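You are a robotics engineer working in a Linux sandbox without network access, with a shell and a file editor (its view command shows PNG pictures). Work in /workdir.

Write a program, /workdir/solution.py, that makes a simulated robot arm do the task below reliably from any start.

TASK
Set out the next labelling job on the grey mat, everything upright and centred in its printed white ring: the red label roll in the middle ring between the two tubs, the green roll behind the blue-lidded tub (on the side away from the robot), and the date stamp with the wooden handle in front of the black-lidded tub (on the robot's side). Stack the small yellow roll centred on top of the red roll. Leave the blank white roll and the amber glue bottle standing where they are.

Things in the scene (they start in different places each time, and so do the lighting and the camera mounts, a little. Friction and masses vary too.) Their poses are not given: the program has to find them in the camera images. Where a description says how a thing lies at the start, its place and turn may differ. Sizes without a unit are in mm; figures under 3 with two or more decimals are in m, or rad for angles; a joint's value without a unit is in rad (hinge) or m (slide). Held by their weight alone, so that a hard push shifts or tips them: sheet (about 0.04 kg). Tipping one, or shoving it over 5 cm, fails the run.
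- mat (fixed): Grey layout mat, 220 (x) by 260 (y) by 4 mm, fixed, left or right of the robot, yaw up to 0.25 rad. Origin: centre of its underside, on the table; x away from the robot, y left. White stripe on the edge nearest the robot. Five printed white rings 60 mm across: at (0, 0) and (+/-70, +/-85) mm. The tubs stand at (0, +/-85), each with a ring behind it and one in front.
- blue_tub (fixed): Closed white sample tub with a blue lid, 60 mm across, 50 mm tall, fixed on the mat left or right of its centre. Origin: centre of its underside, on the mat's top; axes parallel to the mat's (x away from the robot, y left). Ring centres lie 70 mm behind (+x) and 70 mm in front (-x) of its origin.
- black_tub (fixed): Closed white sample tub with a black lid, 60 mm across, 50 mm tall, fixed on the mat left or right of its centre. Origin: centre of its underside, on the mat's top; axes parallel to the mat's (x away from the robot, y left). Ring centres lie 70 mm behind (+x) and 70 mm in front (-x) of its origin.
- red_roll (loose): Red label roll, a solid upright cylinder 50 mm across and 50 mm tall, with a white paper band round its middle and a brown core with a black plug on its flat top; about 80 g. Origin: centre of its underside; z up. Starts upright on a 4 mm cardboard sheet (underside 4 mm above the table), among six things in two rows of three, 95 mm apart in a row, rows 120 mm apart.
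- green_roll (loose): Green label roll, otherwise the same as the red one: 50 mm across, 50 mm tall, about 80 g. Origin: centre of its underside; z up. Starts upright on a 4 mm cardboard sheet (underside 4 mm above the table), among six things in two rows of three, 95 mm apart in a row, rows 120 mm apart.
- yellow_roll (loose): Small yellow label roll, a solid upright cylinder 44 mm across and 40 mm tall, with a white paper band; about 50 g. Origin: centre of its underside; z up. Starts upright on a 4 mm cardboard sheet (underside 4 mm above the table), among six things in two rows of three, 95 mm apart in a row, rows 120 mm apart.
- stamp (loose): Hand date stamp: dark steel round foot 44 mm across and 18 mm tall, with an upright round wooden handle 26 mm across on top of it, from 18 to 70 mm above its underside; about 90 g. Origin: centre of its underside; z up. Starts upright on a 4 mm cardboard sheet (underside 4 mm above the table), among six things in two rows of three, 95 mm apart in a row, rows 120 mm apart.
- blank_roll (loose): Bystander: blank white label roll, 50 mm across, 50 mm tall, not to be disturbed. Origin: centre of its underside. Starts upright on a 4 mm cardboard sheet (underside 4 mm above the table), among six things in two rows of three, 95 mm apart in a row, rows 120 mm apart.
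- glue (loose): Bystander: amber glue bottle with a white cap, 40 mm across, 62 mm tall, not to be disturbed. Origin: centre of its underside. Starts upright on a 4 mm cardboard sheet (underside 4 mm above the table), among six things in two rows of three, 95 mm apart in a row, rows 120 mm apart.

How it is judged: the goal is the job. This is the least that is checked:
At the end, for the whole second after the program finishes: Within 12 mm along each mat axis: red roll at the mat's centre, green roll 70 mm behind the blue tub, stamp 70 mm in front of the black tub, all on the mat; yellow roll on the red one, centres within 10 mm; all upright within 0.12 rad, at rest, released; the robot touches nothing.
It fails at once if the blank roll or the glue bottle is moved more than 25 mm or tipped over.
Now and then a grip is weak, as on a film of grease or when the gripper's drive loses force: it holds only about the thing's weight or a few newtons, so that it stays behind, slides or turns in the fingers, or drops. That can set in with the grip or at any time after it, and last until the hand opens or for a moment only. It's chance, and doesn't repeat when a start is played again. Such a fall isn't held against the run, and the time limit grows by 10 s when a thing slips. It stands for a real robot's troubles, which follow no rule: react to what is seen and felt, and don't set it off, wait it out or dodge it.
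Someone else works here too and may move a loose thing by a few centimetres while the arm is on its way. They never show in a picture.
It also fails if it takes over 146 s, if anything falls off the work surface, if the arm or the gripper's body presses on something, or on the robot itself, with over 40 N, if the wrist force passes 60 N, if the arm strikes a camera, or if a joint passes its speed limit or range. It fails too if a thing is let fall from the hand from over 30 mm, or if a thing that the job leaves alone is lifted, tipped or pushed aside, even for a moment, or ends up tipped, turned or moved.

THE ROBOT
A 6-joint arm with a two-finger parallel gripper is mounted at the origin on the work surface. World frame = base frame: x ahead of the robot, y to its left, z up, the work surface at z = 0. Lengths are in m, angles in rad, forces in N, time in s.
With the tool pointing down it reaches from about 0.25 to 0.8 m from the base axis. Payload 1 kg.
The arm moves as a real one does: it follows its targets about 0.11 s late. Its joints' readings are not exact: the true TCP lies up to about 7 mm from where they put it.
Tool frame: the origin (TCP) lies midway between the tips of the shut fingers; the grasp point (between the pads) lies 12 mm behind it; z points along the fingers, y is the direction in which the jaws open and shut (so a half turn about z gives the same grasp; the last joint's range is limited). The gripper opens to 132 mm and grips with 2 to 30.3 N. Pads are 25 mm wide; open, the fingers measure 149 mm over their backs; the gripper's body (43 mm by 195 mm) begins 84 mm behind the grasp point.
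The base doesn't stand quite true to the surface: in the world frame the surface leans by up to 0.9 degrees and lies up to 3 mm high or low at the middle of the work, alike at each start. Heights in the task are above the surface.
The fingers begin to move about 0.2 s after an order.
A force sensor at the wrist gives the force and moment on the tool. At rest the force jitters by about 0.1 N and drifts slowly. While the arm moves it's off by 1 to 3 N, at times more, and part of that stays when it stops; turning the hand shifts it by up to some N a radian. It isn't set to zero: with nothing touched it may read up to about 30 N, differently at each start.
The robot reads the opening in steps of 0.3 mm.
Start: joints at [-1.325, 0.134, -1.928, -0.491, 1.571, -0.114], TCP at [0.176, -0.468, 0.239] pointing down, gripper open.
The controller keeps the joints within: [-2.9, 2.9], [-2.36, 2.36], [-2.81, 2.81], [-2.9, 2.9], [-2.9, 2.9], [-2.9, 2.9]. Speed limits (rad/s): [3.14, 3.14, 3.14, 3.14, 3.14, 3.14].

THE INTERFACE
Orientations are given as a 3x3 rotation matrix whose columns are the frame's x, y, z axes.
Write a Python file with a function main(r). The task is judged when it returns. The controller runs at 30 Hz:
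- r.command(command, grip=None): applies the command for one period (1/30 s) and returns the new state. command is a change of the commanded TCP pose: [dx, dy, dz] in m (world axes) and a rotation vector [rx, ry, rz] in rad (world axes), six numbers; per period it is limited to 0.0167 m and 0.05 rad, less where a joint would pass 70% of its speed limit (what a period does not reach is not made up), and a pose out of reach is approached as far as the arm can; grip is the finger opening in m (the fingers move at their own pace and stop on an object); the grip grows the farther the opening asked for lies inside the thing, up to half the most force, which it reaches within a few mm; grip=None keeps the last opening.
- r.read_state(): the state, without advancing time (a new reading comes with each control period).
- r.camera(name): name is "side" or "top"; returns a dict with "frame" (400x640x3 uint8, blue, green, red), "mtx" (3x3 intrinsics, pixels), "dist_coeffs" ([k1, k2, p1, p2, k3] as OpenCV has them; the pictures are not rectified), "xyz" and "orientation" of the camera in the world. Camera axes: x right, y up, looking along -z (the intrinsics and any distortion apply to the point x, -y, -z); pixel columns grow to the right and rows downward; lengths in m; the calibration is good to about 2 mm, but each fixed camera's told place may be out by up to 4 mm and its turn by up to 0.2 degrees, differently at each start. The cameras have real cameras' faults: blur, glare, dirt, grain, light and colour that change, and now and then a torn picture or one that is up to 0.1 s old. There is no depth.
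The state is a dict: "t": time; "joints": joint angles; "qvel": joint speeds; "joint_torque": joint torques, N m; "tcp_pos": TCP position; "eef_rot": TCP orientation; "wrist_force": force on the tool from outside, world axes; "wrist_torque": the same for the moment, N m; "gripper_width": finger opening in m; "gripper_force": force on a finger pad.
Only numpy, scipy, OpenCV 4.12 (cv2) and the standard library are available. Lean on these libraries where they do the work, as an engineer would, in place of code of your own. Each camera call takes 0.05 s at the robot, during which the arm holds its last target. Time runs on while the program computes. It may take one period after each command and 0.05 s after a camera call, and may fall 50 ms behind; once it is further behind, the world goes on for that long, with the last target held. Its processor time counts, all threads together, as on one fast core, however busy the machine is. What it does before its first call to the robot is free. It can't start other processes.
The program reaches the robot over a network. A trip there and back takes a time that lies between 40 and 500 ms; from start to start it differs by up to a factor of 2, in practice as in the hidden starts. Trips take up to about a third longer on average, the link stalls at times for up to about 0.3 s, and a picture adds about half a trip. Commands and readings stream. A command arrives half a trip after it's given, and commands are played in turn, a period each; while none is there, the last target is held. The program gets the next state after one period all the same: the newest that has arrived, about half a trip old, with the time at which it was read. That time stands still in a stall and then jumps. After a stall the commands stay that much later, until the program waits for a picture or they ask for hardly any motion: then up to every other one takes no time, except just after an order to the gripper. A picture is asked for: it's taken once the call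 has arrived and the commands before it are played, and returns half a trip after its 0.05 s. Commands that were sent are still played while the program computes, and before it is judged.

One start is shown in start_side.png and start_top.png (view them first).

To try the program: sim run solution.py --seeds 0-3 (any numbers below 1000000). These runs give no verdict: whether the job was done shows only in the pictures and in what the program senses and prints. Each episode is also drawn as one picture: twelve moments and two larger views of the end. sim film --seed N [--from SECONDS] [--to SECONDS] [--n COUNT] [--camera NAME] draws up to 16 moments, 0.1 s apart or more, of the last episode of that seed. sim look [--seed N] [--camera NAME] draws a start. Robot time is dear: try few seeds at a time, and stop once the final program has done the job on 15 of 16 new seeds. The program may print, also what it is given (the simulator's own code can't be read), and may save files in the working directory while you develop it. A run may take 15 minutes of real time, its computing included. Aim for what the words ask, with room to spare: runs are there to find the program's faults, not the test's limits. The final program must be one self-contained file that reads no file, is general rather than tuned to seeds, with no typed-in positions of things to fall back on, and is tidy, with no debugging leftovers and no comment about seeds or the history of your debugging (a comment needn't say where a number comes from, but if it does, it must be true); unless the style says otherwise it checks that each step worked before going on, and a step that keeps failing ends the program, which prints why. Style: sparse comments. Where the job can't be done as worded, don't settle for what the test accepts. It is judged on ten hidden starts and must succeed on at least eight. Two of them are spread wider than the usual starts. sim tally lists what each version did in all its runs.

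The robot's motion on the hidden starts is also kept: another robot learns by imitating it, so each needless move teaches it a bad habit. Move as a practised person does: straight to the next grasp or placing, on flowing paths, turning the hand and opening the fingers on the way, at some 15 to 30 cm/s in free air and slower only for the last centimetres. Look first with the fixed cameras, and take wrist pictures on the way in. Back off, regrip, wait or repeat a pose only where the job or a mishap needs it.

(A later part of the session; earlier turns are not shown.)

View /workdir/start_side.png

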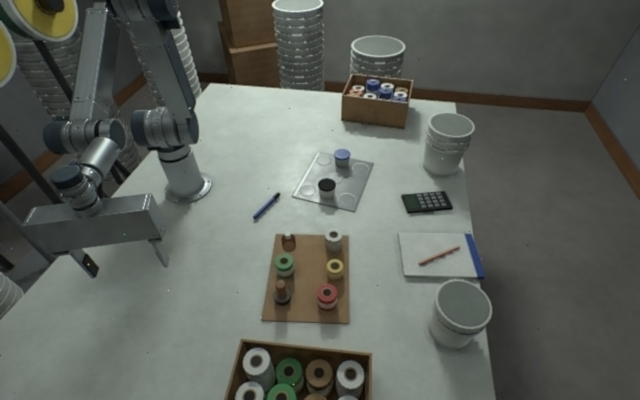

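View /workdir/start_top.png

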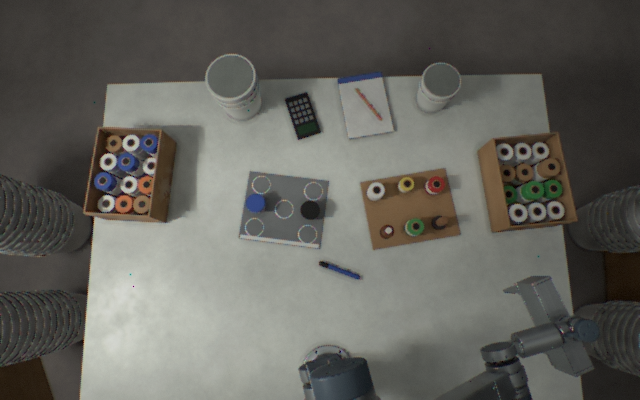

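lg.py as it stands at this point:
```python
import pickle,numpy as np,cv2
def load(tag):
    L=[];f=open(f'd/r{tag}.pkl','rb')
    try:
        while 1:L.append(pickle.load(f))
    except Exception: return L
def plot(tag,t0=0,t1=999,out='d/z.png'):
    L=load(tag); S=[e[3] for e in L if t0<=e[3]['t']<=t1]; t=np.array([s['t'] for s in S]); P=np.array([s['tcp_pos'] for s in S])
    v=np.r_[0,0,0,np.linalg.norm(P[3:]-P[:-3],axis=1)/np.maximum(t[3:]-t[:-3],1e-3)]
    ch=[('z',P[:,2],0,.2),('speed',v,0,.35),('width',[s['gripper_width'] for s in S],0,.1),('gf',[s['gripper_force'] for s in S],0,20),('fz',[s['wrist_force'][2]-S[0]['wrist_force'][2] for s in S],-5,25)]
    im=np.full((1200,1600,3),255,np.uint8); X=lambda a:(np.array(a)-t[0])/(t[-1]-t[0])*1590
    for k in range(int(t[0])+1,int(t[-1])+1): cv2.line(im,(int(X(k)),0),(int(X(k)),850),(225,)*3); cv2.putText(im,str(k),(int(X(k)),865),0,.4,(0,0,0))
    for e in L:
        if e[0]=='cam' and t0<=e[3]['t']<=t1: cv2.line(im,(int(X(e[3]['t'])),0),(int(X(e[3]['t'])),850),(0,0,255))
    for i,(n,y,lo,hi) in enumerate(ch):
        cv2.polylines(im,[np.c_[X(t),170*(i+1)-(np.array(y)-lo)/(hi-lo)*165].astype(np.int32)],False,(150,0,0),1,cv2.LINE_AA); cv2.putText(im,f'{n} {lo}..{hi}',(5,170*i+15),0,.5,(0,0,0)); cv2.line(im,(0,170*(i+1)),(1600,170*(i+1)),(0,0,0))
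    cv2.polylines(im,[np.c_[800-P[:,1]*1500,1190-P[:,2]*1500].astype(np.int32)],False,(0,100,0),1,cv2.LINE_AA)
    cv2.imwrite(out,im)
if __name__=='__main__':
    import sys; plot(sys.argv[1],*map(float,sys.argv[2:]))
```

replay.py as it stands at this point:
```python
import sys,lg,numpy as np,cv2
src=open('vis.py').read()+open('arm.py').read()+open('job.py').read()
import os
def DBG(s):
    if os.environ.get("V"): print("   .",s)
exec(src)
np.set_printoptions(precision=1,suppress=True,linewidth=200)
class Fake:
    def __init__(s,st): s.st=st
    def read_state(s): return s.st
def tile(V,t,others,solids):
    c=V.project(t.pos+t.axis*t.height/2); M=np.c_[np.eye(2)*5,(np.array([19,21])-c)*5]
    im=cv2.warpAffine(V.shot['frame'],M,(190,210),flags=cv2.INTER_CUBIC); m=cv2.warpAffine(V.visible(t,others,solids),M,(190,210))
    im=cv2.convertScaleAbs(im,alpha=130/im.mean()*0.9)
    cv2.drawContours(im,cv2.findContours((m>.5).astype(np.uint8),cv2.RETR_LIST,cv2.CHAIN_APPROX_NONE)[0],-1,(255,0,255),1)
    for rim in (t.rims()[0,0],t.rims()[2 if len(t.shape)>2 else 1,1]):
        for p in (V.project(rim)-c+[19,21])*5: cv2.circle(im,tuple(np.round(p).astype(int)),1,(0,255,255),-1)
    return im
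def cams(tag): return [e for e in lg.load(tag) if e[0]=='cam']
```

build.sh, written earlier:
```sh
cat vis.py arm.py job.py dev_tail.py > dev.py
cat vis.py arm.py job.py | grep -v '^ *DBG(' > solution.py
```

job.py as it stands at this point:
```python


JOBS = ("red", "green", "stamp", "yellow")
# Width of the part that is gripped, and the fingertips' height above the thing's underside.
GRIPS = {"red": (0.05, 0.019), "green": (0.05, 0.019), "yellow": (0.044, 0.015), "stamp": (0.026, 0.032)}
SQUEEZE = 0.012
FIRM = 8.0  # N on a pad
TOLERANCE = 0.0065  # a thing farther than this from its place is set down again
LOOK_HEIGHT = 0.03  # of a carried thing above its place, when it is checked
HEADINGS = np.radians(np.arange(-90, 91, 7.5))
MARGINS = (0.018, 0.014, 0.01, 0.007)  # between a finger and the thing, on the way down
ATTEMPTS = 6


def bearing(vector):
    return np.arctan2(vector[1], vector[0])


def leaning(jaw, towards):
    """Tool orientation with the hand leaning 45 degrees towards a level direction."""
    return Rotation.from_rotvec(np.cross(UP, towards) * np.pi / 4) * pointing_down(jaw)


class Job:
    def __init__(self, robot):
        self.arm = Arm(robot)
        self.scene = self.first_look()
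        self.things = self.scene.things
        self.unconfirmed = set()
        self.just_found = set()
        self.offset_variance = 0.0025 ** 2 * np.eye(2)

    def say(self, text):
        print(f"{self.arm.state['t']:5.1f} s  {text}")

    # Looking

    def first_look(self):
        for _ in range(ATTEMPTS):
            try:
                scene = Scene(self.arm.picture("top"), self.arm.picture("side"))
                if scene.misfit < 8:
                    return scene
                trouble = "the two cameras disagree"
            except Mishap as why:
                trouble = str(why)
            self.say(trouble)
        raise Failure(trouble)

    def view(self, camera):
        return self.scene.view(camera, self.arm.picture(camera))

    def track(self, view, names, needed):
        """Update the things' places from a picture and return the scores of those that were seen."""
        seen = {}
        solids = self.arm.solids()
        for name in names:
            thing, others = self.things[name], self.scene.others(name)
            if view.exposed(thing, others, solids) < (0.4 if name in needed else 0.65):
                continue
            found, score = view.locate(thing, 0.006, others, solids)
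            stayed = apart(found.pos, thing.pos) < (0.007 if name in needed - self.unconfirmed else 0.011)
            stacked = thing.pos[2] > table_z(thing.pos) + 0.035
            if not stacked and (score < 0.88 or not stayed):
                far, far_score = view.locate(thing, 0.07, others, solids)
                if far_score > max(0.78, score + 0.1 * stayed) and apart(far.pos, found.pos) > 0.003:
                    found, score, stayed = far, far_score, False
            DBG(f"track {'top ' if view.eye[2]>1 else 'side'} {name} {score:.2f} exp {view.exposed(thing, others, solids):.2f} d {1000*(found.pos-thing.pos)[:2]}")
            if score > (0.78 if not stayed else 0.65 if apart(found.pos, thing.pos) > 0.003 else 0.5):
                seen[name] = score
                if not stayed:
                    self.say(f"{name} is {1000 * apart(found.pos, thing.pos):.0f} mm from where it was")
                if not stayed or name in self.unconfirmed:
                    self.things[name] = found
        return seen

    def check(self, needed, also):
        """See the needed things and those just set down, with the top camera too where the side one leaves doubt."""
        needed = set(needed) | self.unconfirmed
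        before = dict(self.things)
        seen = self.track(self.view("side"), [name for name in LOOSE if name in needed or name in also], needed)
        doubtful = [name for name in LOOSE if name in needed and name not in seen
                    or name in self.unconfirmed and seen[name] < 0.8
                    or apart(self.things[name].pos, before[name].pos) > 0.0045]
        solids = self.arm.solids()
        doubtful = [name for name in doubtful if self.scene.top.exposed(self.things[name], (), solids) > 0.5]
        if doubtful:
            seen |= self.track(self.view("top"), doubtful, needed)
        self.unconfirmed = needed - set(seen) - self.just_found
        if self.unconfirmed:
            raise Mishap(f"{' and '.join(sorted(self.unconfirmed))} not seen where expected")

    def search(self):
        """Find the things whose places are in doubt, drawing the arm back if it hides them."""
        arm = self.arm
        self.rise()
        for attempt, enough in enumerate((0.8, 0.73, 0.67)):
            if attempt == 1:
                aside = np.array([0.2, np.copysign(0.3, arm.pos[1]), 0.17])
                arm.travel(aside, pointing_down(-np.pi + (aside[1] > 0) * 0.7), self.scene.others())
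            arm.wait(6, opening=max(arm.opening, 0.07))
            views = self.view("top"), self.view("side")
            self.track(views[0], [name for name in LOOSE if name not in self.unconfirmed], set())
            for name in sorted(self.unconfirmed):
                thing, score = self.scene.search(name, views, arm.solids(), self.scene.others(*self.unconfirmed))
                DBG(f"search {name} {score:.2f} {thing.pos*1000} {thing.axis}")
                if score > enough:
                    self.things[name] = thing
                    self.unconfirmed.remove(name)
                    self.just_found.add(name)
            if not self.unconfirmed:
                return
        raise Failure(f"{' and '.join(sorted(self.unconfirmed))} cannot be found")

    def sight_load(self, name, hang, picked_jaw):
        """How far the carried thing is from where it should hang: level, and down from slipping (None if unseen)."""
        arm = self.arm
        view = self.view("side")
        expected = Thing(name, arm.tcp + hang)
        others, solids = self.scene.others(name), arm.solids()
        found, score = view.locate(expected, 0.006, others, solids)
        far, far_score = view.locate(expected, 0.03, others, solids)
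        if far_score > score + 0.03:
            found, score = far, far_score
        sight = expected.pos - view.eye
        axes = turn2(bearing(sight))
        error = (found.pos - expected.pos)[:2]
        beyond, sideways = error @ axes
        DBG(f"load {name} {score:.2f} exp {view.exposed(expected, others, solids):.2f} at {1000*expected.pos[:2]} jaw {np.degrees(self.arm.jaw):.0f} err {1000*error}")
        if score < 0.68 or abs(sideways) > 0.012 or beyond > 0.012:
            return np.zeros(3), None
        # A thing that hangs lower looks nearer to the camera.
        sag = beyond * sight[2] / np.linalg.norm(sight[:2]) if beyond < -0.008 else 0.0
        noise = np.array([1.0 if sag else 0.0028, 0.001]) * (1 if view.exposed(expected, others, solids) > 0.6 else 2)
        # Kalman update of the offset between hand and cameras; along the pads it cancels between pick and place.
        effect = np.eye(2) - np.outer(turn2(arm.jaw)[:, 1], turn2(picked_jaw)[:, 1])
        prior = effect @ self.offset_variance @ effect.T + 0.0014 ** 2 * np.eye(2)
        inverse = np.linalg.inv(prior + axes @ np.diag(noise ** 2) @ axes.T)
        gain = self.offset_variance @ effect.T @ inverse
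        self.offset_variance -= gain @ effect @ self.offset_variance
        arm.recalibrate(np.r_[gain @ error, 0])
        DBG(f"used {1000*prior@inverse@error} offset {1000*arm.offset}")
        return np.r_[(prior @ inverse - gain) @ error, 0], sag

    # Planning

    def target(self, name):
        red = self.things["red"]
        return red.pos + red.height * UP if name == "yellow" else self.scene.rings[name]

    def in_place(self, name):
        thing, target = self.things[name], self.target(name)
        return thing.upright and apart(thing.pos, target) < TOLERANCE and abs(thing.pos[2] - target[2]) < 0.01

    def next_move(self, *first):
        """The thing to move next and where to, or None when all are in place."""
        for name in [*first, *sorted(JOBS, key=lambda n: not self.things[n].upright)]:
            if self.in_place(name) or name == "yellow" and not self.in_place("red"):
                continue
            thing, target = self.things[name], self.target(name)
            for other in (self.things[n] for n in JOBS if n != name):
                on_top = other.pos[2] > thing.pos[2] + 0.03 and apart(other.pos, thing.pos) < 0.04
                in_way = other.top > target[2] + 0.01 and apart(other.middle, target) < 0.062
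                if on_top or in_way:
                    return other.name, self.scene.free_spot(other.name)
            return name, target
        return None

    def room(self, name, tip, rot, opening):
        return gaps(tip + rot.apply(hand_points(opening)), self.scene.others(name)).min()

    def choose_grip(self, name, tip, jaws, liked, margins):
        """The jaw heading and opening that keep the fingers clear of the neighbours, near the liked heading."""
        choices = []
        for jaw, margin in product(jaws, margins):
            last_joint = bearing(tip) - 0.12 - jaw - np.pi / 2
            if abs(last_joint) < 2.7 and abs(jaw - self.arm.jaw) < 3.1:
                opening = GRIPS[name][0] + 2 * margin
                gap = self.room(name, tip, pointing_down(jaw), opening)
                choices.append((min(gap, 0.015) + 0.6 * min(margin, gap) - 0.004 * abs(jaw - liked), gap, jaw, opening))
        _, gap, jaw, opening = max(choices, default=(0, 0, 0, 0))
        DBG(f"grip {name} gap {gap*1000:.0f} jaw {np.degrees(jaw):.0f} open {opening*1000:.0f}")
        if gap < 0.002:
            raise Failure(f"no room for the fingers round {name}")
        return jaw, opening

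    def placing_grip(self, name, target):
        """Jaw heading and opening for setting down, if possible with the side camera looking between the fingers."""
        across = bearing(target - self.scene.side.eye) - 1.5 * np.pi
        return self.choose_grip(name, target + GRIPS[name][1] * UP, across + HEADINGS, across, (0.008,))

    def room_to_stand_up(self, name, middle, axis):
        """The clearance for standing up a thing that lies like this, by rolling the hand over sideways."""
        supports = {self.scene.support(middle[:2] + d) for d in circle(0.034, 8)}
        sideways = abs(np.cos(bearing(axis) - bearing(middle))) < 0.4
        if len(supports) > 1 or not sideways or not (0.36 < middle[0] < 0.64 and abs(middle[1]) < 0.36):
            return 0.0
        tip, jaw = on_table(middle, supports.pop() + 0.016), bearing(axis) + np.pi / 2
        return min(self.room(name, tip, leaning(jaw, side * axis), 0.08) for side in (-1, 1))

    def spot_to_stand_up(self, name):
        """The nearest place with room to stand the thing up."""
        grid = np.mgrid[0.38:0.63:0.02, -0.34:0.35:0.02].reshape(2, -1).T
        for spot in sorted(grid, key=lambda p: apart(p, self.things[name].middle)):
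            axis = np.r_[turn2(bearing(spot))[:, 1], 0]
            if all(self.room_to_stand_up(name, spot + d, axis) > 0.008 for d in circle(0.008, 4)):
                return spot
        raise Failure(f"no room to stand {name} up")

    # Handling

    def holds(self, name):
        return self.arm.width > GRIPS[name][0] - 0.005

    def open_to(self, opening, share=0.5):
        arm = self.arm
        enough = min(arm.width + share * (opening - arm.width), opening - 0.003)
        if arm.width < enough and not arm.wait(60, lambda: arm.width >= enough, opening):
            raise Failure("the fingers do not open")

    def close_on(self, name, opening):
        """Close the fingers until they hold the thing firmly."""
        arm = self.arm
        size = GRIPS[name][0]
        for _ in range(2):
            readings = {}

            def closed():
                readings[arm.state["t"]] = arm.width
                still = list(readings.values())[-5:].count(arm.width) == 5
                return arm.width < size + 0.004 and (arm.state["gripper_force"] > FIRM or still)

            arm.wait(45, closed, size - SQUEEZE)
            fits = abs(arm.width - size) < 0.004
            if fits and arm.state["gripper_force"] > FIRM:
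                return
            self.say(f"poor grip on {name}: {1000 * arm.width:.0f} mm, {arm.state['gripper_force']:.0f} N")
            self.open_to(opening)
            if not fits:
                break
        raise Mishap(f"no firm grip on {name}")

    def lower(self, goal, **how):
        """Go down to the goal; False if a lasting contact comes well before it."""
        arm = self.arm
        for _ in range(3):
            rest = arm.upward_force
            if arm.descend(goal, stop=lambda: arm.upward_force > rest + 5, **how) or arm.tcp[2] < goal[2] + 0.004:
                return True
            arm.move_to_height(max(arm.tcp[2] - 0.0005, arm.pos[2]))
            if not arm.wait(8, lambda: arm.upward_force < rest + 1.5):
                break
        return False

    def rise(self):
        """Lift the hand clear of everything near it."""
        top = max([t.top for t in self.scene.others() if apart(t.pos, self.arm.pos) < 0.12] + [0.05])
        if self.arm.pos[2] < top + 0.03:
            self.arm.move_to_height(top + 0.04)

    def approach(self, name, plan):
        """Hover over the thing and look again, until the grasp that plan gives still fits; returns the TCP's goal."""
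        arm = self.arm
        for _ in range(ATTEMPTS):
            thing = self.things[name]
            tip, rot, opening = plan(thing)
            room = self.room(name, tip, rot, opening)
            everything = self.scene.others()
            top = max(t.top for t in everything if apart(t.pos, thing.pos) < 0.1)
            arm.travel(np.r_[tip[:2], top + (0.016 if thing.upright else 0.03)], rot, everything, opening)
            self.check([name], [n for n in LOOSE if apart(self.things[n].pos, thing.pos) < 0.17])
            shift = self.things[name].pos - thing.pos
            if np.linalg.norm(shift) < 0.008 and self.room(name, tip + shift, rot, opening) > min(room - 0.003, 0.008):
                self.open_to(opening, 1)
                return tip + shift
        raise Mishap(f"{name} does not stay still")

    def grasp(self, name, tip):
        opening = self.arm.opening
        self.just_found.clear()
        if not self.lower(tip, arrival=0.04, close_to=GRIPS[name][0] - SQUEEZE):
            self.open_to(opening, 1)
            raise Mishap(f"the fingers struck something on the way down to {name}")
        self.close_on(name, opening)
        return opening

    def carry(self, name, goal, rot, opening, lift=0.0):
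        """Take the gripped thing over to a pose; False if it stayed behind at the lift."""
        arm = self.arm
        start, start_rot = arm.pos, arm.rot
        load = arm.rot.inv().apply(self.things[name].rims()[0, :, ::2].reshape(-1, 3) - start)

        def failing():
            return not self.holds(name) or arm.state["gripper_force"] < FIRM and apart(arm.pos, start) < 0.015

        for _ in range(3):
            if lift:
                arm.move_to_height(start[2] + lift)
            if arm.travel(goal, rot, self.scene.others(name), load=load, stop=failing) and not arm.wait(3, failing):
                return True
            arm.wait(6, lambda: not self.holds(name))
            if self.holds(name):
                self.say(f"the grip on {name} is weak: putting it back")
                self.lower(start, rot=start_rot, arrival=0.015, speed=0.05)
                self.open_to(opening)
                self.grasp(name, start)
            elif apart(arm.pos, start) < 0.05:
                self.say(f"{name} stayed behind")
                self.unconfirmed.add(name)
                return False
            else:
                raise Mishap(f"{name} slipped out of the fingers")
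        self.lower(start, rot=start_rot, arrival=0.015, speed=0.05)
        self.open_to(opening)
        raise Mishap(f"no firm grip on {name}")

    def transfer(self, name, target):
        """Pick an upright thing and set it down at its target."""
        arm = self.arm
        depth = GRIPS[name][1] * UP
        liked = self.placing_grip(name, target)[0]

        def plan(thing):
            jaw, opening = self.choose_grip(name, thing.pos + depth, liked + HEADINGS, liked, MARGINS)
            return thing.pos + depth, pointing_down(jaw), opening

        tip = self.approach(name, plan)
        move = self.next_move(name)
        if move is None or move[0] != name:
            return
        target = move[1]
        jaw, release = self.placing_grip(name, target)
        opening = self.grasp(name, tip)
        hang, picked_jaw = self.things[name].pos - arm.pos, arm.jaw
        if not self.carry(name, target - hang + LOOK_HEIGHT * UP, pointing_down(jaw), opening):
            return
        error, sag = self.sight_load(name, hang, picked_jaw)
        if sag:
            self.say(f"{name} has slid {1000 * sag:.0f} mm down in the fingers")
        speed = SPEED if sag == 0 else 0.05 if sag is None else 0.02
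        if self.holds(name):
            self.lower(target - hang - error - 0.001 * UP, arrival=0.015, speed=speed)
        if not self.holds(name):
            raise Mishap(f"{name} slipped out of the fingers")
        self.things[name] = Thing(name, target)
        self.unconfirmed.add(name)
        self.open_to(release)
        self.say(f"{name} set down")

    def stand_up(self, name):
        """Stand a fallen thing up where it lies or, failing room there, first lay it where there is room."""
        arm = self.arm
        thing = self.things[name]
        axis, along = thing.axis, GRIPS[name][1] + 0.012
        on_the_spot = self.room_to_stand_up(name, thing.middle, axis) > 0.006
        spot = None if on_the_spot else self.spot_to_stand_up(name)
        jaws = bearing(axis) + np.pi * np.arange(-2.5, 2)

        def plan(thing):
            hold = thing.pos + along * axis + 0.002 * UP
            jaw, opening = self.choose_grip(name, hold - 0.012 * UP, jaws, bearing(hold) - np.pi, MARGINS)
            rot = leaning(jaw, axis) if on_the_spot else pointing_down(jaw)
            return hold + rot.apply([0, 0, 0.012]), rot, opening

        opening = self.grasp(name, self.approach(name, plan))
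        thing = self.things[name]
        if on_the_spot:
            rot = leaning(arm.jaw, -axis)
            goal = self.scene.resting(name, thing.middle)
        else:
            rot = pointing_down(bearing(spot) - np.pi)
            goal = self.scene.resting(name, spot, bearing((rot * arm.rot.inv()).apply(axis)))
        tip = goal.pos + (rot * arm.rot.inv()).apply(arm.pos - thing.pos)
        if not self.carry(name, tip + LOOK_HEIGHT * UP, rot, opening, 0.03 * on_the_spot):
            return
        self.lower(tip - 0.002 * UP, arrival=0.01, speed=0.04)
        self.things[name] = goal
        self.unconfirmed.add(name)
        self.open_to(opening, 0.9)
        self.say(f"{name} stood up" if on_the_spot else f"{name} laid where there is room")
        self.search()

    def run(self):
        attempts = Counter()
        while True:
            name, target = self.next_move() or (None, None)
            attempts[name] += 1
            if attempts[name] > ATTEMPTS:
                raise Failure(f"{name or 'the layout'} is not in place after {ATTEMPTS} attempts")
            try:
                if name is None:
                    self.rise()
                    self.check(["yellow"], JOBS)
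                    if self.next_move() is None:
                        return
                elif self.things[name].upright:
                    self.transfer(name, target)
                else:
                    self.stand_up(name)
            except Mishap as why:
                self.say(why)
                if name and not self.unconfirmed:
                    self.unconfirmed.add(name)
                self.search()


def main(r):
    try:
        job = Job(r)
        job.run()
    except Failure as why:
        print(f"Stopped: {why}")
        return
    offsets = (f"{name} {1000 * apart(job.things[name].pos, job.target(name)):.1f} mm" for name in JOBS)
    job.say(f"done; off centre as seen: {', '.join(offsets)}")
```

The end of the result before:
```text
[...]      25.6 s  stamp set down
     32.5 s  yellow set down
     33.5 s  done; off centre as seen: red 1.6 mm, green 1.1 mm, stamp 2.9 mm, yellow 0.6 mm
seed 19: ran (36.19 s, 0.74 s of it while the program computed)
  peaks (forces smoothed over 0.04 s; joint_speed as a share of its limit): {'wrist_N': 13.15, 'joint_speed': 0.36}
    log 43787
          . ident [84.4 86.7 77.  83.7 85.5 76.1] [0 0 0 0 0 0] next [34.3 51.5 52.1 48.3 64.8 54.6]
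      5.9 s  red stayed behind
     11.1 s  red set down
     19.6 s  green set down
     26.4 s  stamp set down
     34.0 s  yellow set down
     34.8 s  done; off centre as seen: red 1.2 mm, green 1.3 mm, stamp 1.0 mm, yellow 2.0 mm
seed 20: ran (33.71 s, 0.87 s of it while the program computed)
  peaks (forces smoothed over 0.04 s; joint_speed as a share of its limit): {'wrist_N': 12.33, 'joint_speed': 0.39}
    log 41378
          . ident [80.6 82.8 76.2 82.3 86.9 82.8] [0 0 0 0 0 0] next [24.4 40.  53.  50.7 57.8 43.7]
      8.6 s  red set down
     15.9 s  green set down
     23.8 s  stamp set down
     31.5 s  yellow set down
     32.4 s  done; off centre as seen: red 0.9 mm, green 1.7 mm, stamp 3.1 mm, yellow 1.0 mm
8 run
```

```bash
cd /workdir; python3 -c "
import lg
lg.plot('19175',out='d/z.png'); lg.plot('32416',18,30,out='d/z2.png')"; grep -A70 "^seed 18" d/o3.txt | grep -E "load|used|set down"; grep "load" d/o3.txt | awk '$4<0.8 || /stamp/'
```

View /workdir/d/z.png

View /workdir/d/z2.png

```text
          . load red 0.80 exp 0.84 at [ 479.4 -152.4] jaw -166 err [ 0.9 -1.8]
          . used [ 0.5 -0.3] offset [0.3 0.1 0. ]
      9.8 s  red set down
          . load green 0.95 exp 0.46 at [ 531.8 -248.6] jaw -132 err [-0.4  2.5]
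          . used [0.1 0.2] offset [0.3 0.2 0. ]
     18.0 s  green set down
          . load stamp 0.89 exp 0.42 at [426.1 -56.4] jaw -134 err [-0.1  1.6]
          . used [0.1 0.2] offset [0.4 0.4 0. ]
     25.6 s  stamp set down
          . load yellow 0.89 exp 0.84 at [ 479.7 -151.2] jaw -166 err [-1.1  0.1]
          . used [-0.8 -0.1] offset [-0.   0.5  0. ]
     32.5 s  yellow set down
          . load stamp 0.95 exp 0.40 at [474.9 391.8] jaw -134 err [-0.5 -0.3]
          . load stamp 0.89 exp 0.40 at [ 385.2 -350.1] jaw -113 err [-3.4  3.5]
          . load stamp 0.92 exp 0.42 at [466.2 323.5] jaw -134 err [-0.1  2.5]
          . load stamp 0.90 exp 0.54 at [ 384.6 -398.4] jaw -131 err [0.5 2.2]
          . load stamp 0.91 exp 0.43 at [444.9 181.3] jaw -131 err [-0.9  2.7]
          . load stamp 0.89 exp 0.42 at [426.1 -56.4] jaw -134 err [-0.1  1.6]
          . load stamp 0.93 exp 0.46 at [ 518.8 -136.2] jaw -139 err [-0.4  3. ]
          . load red 0.79 exp 0.84 at [ 445.1 -207. ] jaw -163 err [-1.3  0.6]
          . load stamp 0.89 exp 0.44 at [ 375.6 -292.3] jaw -124 err [-4.7  6.4]
```

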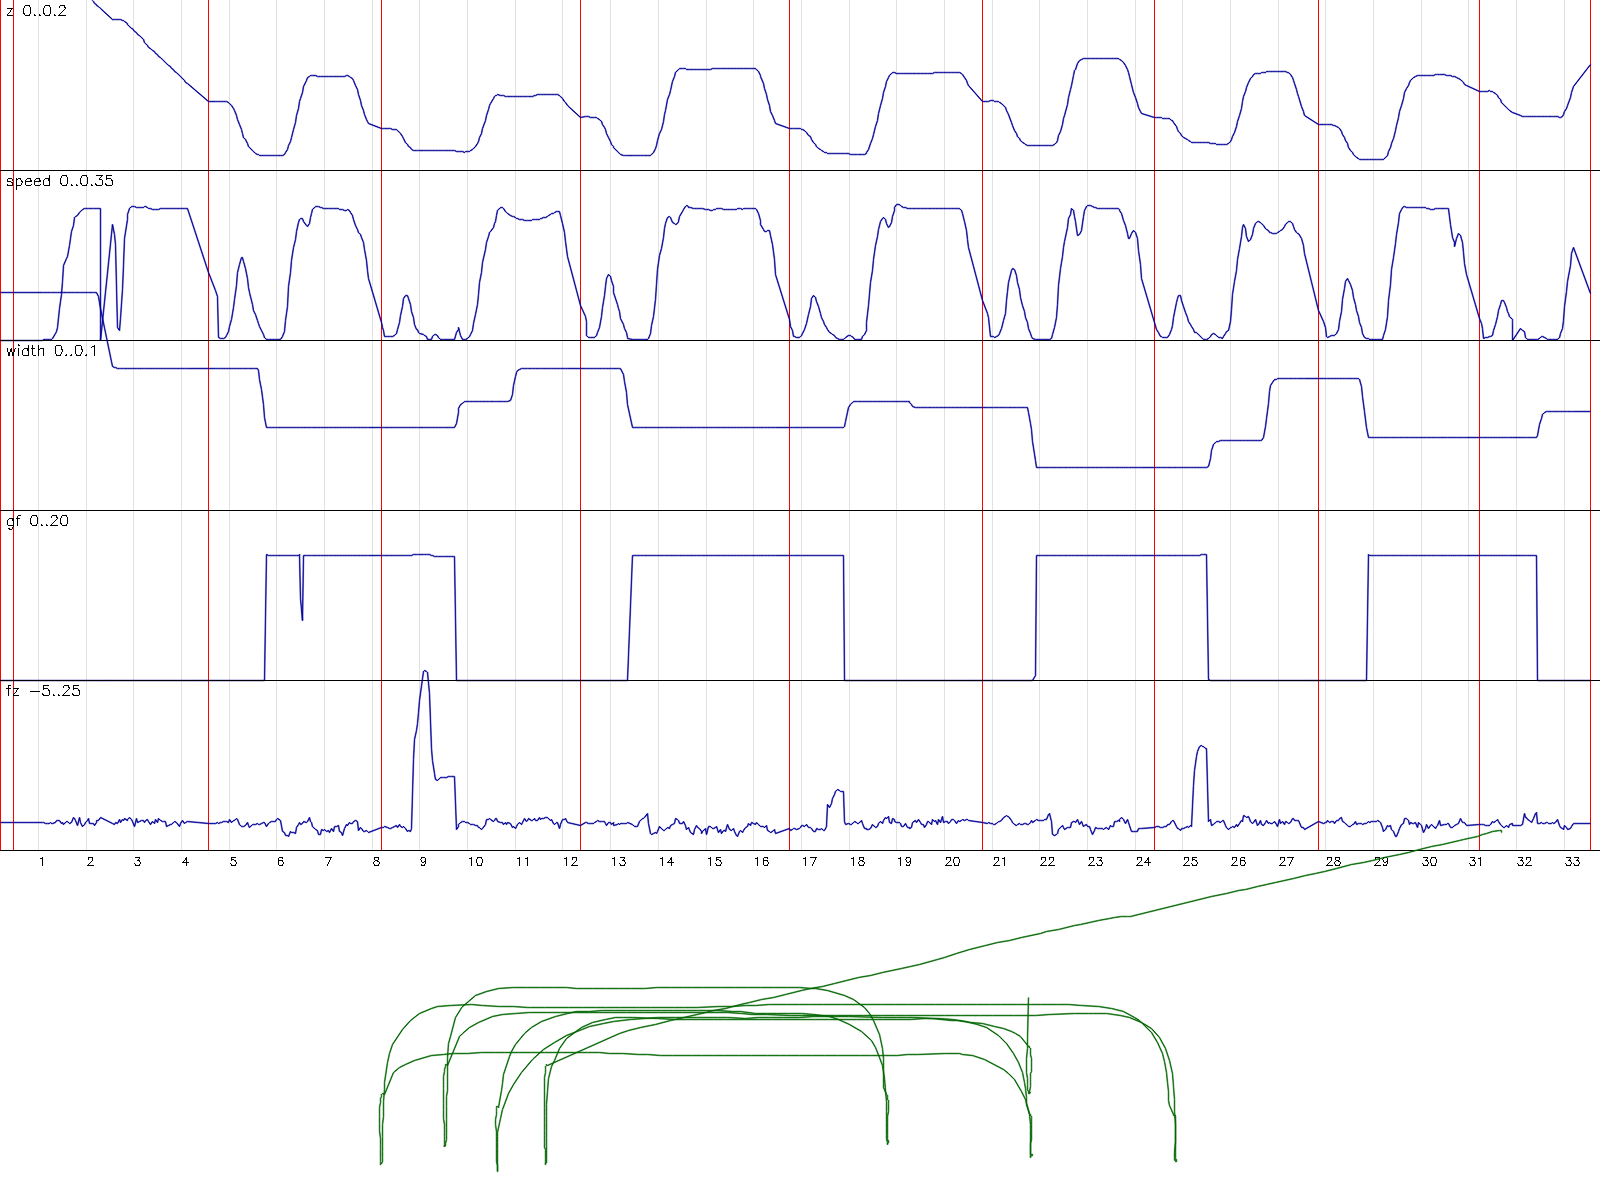

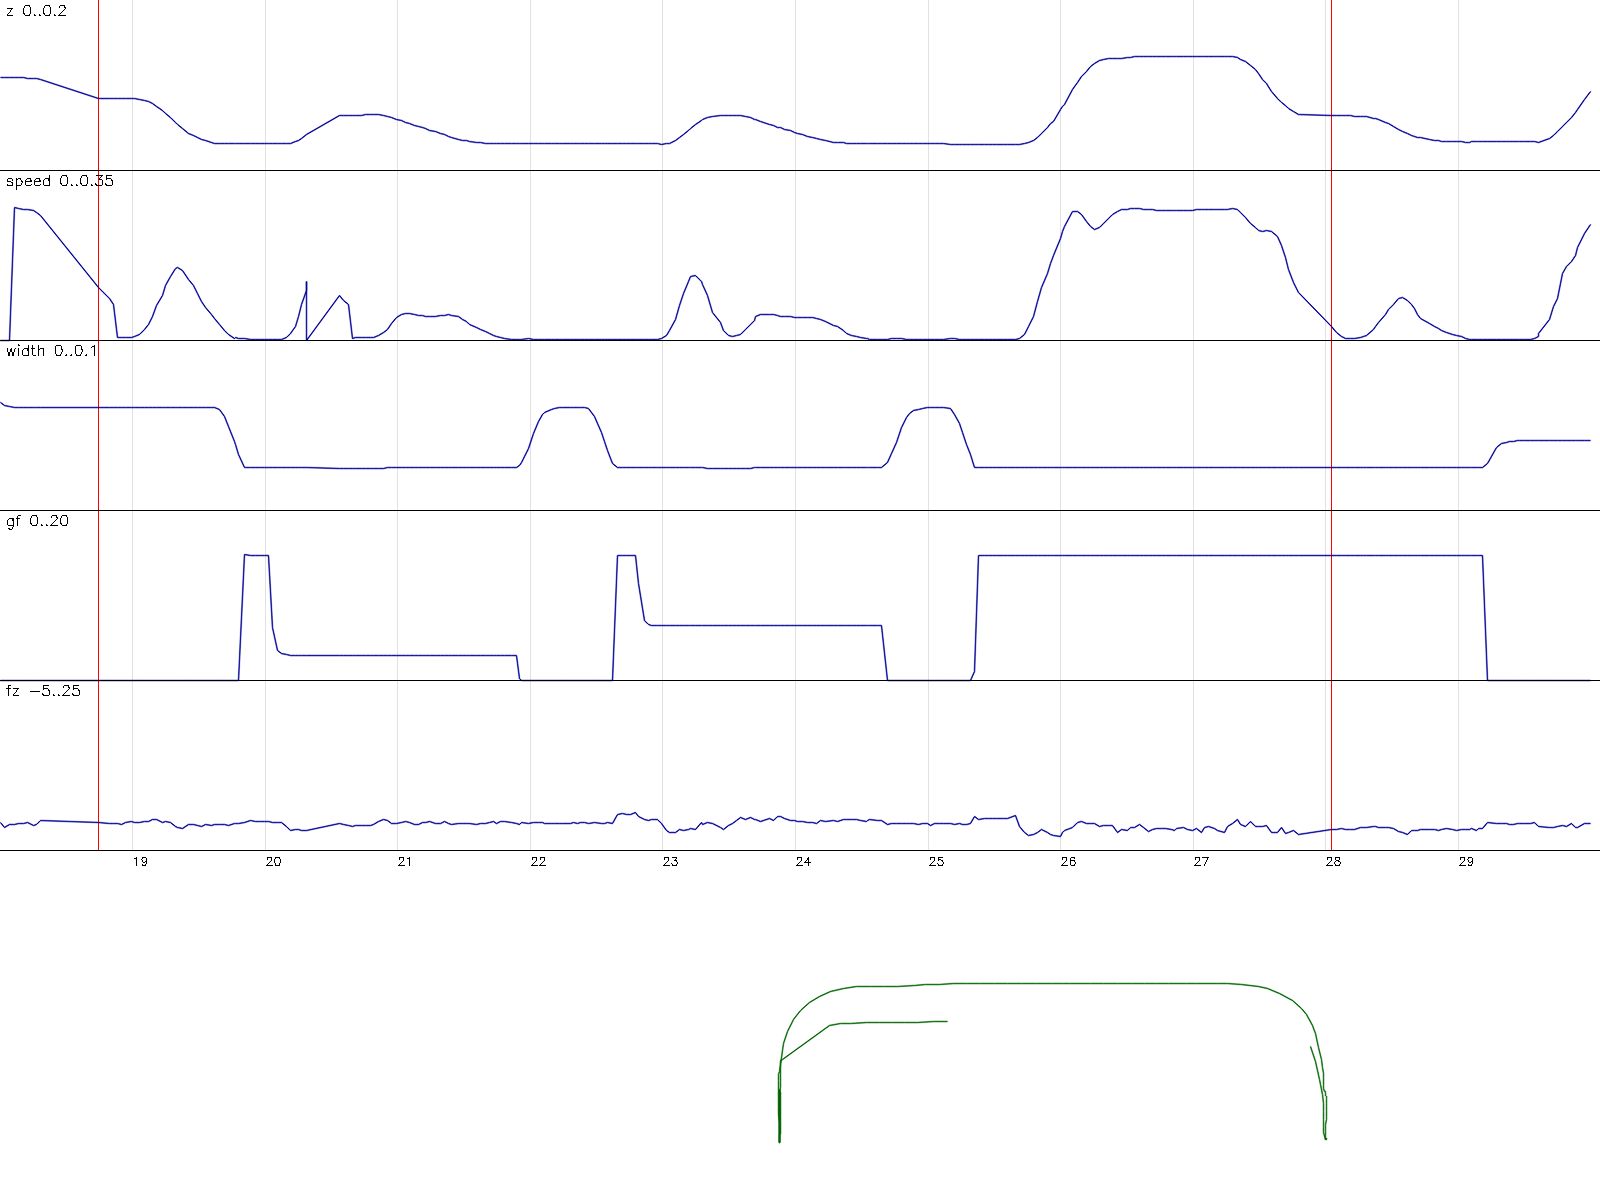

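```bash
cd /workdir; python3 - <<'E'
s=open('job.py').read()
def rep(a,b):
    global s
    assert s.count(a)==1,(s.count(a),a); s=s.replace(a,b)
rep('''"""Update the things' places from a picture and return the scores of those that were seen."""''','''"""Update the things' places from a picture; returns the scores of those in sight, 0 for any not found."""''')
rep("""            if score > (0.78 if not stayed""","""            seen[name] = 0.0
            if score > (0.78 if not stayed""")
a=s.index("    def check("); b=s.index("    def search(")
s=s[:a]+'''    def check(self, name):
        """Look at everything, with the top camera too in case of doubt; name and what was just set down must show."""
        needed = self.unconfirmed | {name}
        before = dict(self.things)
        seen = self.track(self.view("side"), LOOSE, needed)

        def in_doubt(name):
            if name not in seen:
                return name in needed
            least = 0.8 if name in self.unconfirmed else 0.1 if name in JOBS else 0
            return seen[name] < least or apart(self.things[name].pos, before[name].pos) > 0.004

        solids = self.arm.solids()
        doubtful = [n for n in LOOSE if in_doubt(n) and self.scene.top.exposed(self.things[n], (), solids) > 0.5]
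        from_top = self.track(self.view("top"), doubtful, needed) if doubtful else {}
        needed |= {n for n in JOBS if from_top.get(n) == 0}
        self.unconfirmed = {n for n in needed - self.just_found if not seen.get(n) and not from_top.get(n)}
        if self.unconfirmed:
            raise Mishap(f"{' and '.join(sorted(self.unconfirmed))} not seen where expected")

'''+s[b:]
rep("""            self.track(views[0], [name for name in LOOSE if name not in self.unconfirmed], set())
""","""            seen = self.track(views[0], [name for name in LOOSE if name not in self.unconfirmed], set())
            self.unconfirmed |= {name for name in JOBS if seen.get(name) == 0} - self.just_found
""")
rep("self.check([name], [n for n in LOOSE if apart(self.things[n].pos, thing.pos) < 0.17])","self.check(name)")
rep('self.check(["yellow"], JOBS)','self.check("yellow")')
rep("apart(t.pos, thing.pos) < 0.1)","apart(t.pos, thing.pos) < 0.14)")
rep("beyond < -0.008 else 0.0","beyond < (0 if self.faltered else -0.008) else 0.0")
rep("        self.just_found = set()\n","        self.just_found = set()\n        self.faltered = False\n")
rep('''    def lower(self, goal, **how):
        """Go down to the goal; False if a lasting contact comes well before it."""''','''    def lower(self, goal, load=None, **how):
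        """Go down to the goal; False if a lasting contact comes well before it."""''')
rep("""            if arm.descend(goal, stop=lambda: arm.upward_force > rest + 5, **how) or arm.tcp[2] < goal[2] + 0.004:
                return True
""","""            arrived = arm.descend(goal, stop=lambda: arm.upward_force > rest + 5 or dropped(), **how)
            if dropped():
                arm.move_to_height(arm.tcp[2] + 0.01)
                raise Mishap(f"{load} slipped out of the fingers")
            if arrived or arm.tcp[2] < goal[2] + 0.004:
                return True
""")
rep("""        arm = self.arm
        for _ in range(3):
            rest =""","""        arm = self.arm

        def dropped():
            return load is not None and not self.holds(load)

        for _ in range(3):
            rest =""")
a=s.index("        def failing():"); b=s.index("    def transfer(")
s=s[:a]+'''        def failing():
            weak = arm.state["gripper_force"] < FIRM
            self.faltered |= weak
            return not self.holds(name) or weak and apart(arm.pos, start) < 0.015

        for regrips_left in (2, 1, 0):
            self.faltered = False
            if lift:
                arm.move_to_height(start[2] + lift)
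            if arm.travel(goal, rot, self.scene.others(name), load=load, stop=failing) and not arm.wait(3, failing):
                return True
            arm.wait(30, lambda: not self.holds(name) or np.linalg.norm(arm.tcp - arm.pos) < 0.003)
            if arm.wait(3, lambda: not self.holds(name)):
                self.unconfirmed.add(name)
                if apart(arm.pos, start) > 0.05:
                    raise Mishap(f"{name} slipped out of the fingers")
                self.say(f"{name} stayed behind")
                return False
            self.say(f"the grip on {name} is weak: putting it back")
            self.lower(start, name, rot=start_rot, arrival=0.015, speed=0.04)
            self.open_to(opening)
            if regrips_left:
                self.grasp(name, start)
        raise Mishap(f"no firm grip on {name}")

'''+s[b:]
a=s.index("        if not self.carry(name, target - hang"); b=s.index("        self.things[name] = Thing(name, target)")
s=s[:a]+'''        # This low, the fingertips are beside the thing and not above it even if it slips out.
        height = min(LOOK_HEIGHT, self.things[name].height + hang[2] - 0.003)
        if not self.carry(name, target - hang + height * UP, pointing_down(jaw), opening):
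            return
        error, sag = self.sight_load(name, hang, picked_jaw)
        goal = target - hang - error - 0.0007 * UP
        if sag or self.faltered:
            self.say(f"{name} may have slid in the fingers: feeling for the surface")
            if sag is not None and sag < height - 0.012:
                self.lower(goal + (sag + 0.007) * UP, name, arrival=0.015)
            self.lower(goal, name, speed=0.01)
        else:
            self.lower(goal, name, arrival=0.015, speed=0.05 if sag is None else SPEED)
'''+s[b:]
rep("self.lower(tip - 0.002 * UP, arrival=0.01, speed=0.04)","self.lower(tip - 0.001 * UP, name, arrival=0.008, speed=0.03)")
rep("""                if name and not self.unconfirmed:
                    self.unconfirmed.add(name)
""","""                self.unconfirmed = self.unconfirmed or {name}
""")
rep("FIRM = 8.0","FIRM = 10.0")
open('job.py','w').write(s)
E
cat > t13.py <<'E'
from replay import *
C=cams('98853'); sc=Scene(C[0][2],C[1][2])
for a,b in(((215,303),(477,151)),((233,180),(565,163))):
    r1,r2=sc.top.ray(np.array(a)/1.4),sc.side.ray(np.array(b)/1.4); k=np.linalg.lstsq(np.c_[r1,-r2],sc.side.eye-sc.top.eye)[0]; print((sc.top.eye+k[0]*r1)*1000,(sc.side.eye+k[1]*r2)*1000)
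E
python3 t13.py; sh build.sh; (cat dev.py tip_tail.py | sed "s#d/r{tag}#d/t{tag}#"; echo "CASE=lambda j:('green',1,-0.7,tuple(j.scene.mat[:2]+[-.03,0]))") > tip.py; sim run tip.py --seeds 3 > d/o3.txt; sim run dev.py --seeds 21-27 >> d/o3.txt; grep -vE "\. grip|track| hue | res |None$|used|load|drawn|printed|set down" d/o3.txt; grep -c "track top" d/o3.txt
```

```text
[451.9 528.4  84.3] [456.7 530.   85.7]
[729.4 502.1  98.8] [720.4 499.8  94.2]
seed 3: ran (57.43 s, 5.53 s of it while the program computed)
  peaks (forces smoothed over 0.04 s; joint_speed as a share of its limit): {'wrist_N': 11.61, 'joint_speed': 0.44}
    log 57940
          . ident [80.7 83.5 77.4 87.1 87.  83.1] [0 0 0 0 0 0] next [39.4 52.8 57.7 51.8 64.1 56.1]
    TEST laid green [ 481.6 -248.9   28.8] [0.3 1.  0. ]
          . search green 0.73 [ 499.1 -230.4    3.8] [0. 0. 1.]
          . search green 0.91 [ 485.4 -249.    28.8] [0.3 1.  0. ]
    TEST belief shifted red
    TEST belief shifted yellow
     20.7 s  yellow is 30 mm from where it was
     25.9 s  green stood up
     27.2 s  red is 30 mm from where it was
          . search green 0.85 [ 493.2 -225.1    3.8] [0. 0. 1.]
     56.1 s  done; off centre as seen: red 0.3 mm, green 1.2 mm, stamp 0.4 mm, yellow 0.6 mm
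1 run
seed 21: ran (35.98 s, 0.78 s of it while the program computed)
  peaks (forces smoothed over 0.04 s; joint_speed as a share of its limit): {'wrist_N': 5.67, 'joint_speed': 0.31}
    log 36669
          . ident [81.8 84.2 80.3 88.5 85.4 77.5] [0 0 0 0 0 0] next [35.7 52.6 55.4 43.7 57.2 58.7]
     28.0 s  yellow stayed behind
     32.0 s  yellow may have slid in the fingers: feeling for the surface
     34.6 s  done; off centre as seen: red 2.0 mm, green 6.4 mm, stamp 1.6 mm, yellow 4.2 mm
seed 22: ran (37.54 s, 0.93 s of it while the program computed)
  peaks (forces smoothed over 0.04 s; joint_speed as a share of its limit): {'wrist_N': 12.48, 'joint_speed': 0.44}
    log 75735
          . ident [75.6 83.7 79.5 86.1 82.8 75.9] [0 0 0 0 0 0] next [41.7 55.1 57.1 50.3 72.2 55.8]
     13.8 s  green stayed behind
     23.1 s  glue is 12 mm from where it was
     36.2 s  done; off centre as seen: red 2.6 mm, green 1.7 mm, stamp 3.4 mm, yellow 1.5 mm
seed 23: ran (34.61 s, 0.9 s of it while the program computed)
  peaks (forces smoothed over 0.04 s; joint_speed as a share of its limit): {'wrist_N': 9.44, 'joint_speed': 0.4}
    log 48769
          . ident [75.4 85.5 77.2 85.5 86.5 84.7] [0 0 0 0 0 0] next [29.4 53.4 61.3 52.6 67.3 52.9]
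     33.2 s  done; off centre as seen: red 2.0 mm, green 0.6 mm, stamp 2.2 mm, yellow 2.1 mm
seed 24: ran (33.66 s, 1.03 s of it while the program computed)
  peaks (forces smoothed over 0.04 s; joint_speed as a share of its limit): {'wrist_N': 5.44, 'joint_speed': 0.37}
    log 47388
          . ident [70.  86.6 82.4 87.8 84.4 79.3] [0 0 0 0 0 0] next [47.2 60.3 65.8 61.8 57.1 58. ]
     32.3 s  done; off centre as seen: red 0.9 mm, green 0.5 mm, stamp 0.2 mm, yellow 0.4 mm
seed 25: ran (33.95 s, 0.85 s of it while the program computed)
  peaks (forces smoothed over 0.04 s; joint_speed as a share of its limit): {'wrist_N': 8.05, 'joint_speed': 0.42}
    log 99744
          . ident [79.4 85.  78.1 84.6 78.2 83.8] [0 0 0 0 0 0] next [41.1 51.8 58.2 49.7 63.7 52.7]
     26.8 s  yellow stayed behind
     32.5 s  done; off centre as seen: red 1.5 mm, green 1.5 mm, stamp 2.0 mm, yellow 2.0 mm
seed 26: ran (35.37 s, 0.96 s of it while the program computed)
  peaks (forces smoothed over 0.04 s; joint_speed as a share of its limit): {'wrist_N': 7.62, 'joint_speed': 0.43}
    log 01954
          . ident [81.9 80.8 81.6 88.  75.5 87.8] [0 0 0 0 0 0] next [34.9 51.2 53.9 45.3 60.4 49.8]
     34.0 s  done; off centre as seen: red 2.4 mm, green 2.1 mm, stamp 1.5 mm, yellow 1.6 mm
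seed 27: ran (36.39 s, 1.15 s of it while the program computed)
  peaks (forces smoothed over 0.04 s; joint_speed as a share of its limit): {'wrist_N': 4.66, 'joint_speed': 0.36}
    log 19487
          . ident [78.4 80.3 73.3 84.1 79.7 81. ] [0 0 0 0 0 0] next [35.8 46.8 51.9 34.9 61.7 53.2]
     28.3 s  yellow stayed behind
     29.0 s  glue is 18 mm from where it was
     29.4 s  glue is 19 mm from where it was
     35.0 s  done; off centre as seen: red 1.4 mm, green 0.6 mm, stamp 1.1 mm, yellow 1.1 mm
7 run
23
```

```bash
cd /workdir; awk '/^seed 21/,/^seed 22/' d/o3.txt | grep -E "green|used"; echo; awk '/^seed 22/,/^seed 23/' d/o3.txt | grep -E "glue|set down"; echo; awk '/^seed 27/,/^7 run/' d/o3.txt | grep -E "glue|set down|behind"; cat > t14.py <<'E'
from replay import *
rows=[]
for tag,n in(('75735','glue'),('19487','glue'),('36669','green')):
    C=cams(tag); sc=Scene(C[0][2],C[1][2]); t=sc.things[n] if n=='glue' else Thing(n,sc.rings[n]); row=[]
    E=[e for e in C if (n=='glue' and (e[3]['t']<1 or e[3]['t']>(18 if tag=='75735' else 25))) or (n=='green' and e[3]['t']>13)]
    for e in E[:8]:
        V=sc.view(e[1],e[2]); row.append(cv2.putText(tile(V,t,(),Arm(Fake(e[3])).solids()),'%s %.1f'%(e[1],e[3]['t']),(2,14),0,.45,(255,255,0)))
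    rows.append(np.hstack((row+[row[0]*0]*8)[:8]))
cv2.imwrite('d/z.png',np.vstack(rows))
E
python3 t14.py
```

View /workdir/d/z.png

```text
          . track side green 0.96 exp 1.00 d [-0.4  0. ]
          . used [1.3 0.2] offset [1.  0.1 0. ]
          . grip green gap 17 jaw -132 open 66
          . grip green gap 18 jaw -139 open 86
          . track side green 0.86 exp 1.00 d [-0.8  0.2]
          . grip green gap 17 jaw -132 open 66
          . load green 0.92 exp 0.35 at [573.4 334.6] jaw -132 err [-4.9 -3.8]
          . used [-2.6 -1.5] offset [ 0.5 -2.   0. ]
     16.9 s  green set down
          . track side green 0.90 exp 1.00 d [4.7 4.2]
          . track top  green 0.89 exp 1.00 d [ 0.2 -0.1]
          . used [1.6 1.1] offset [ 0.9 -0.9  0. ]
          . track side green 0.94 exp 1.00 d [-0.3 -0.3]
          . track side green 0.93 exp 1.00 d [-0.3 -0.3]
          . used [0.4 0.1] offset [ 1.1 -0.9  0. ]
          . track side green 0.94 exp 1.00 d [-0.3  0. ]
     34.6 s  done; off centre as seen: red 2.0 mm, green 6.4 mm, stamp 1.6 mm, yellow 4.2 mm

          . track side glue 0.91 exp 0.94 d [ 0.4 -1.3]
     10.0 s  red set down
     19.4 s  green set down
          . track side glue 0.89 exp 0.94 d [  2.1 -12. ]
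     23.1 s  glue is 12 mm from where it was
     28.2 s  stamp set down
     35.3 s  yellow set down

      8.8 s  red set down
     15.8 s  green set down
          . track side glue 0.83 exp 1.00 d [ 0.  -3.9]
     23.7 s  stamp set down
          . track side glue 0.83 exp 1.00 d [ 0.8 -7.6]
     28.3 s  yellow stayed behind
          . track side glue 0.81 exp 1.00 d [-2.4 18.3]
     29.0 s  glue is 18 mm from where it was
          . track top  glue 0.92 exp 1.00 d [  2.5 -18.6]
     29.4 s  glue is 19 mm from where it was
     34.0 s  yellow set down
```

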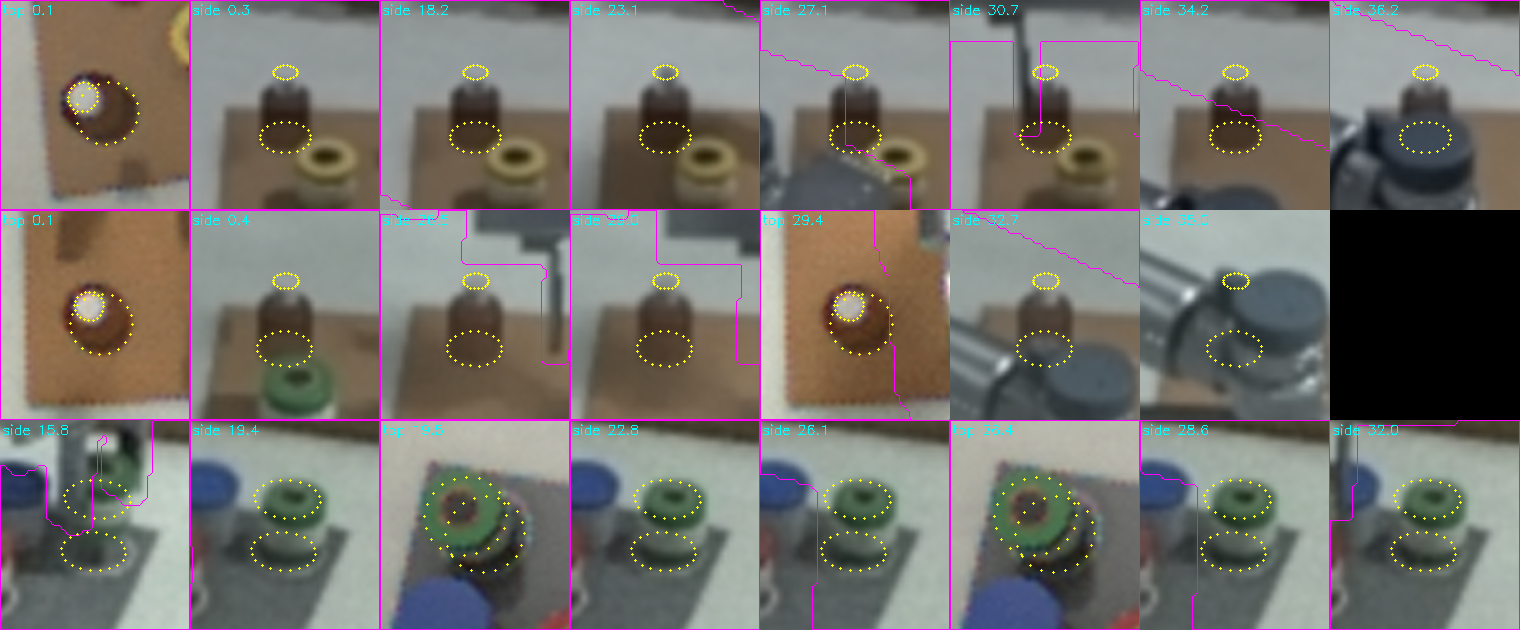

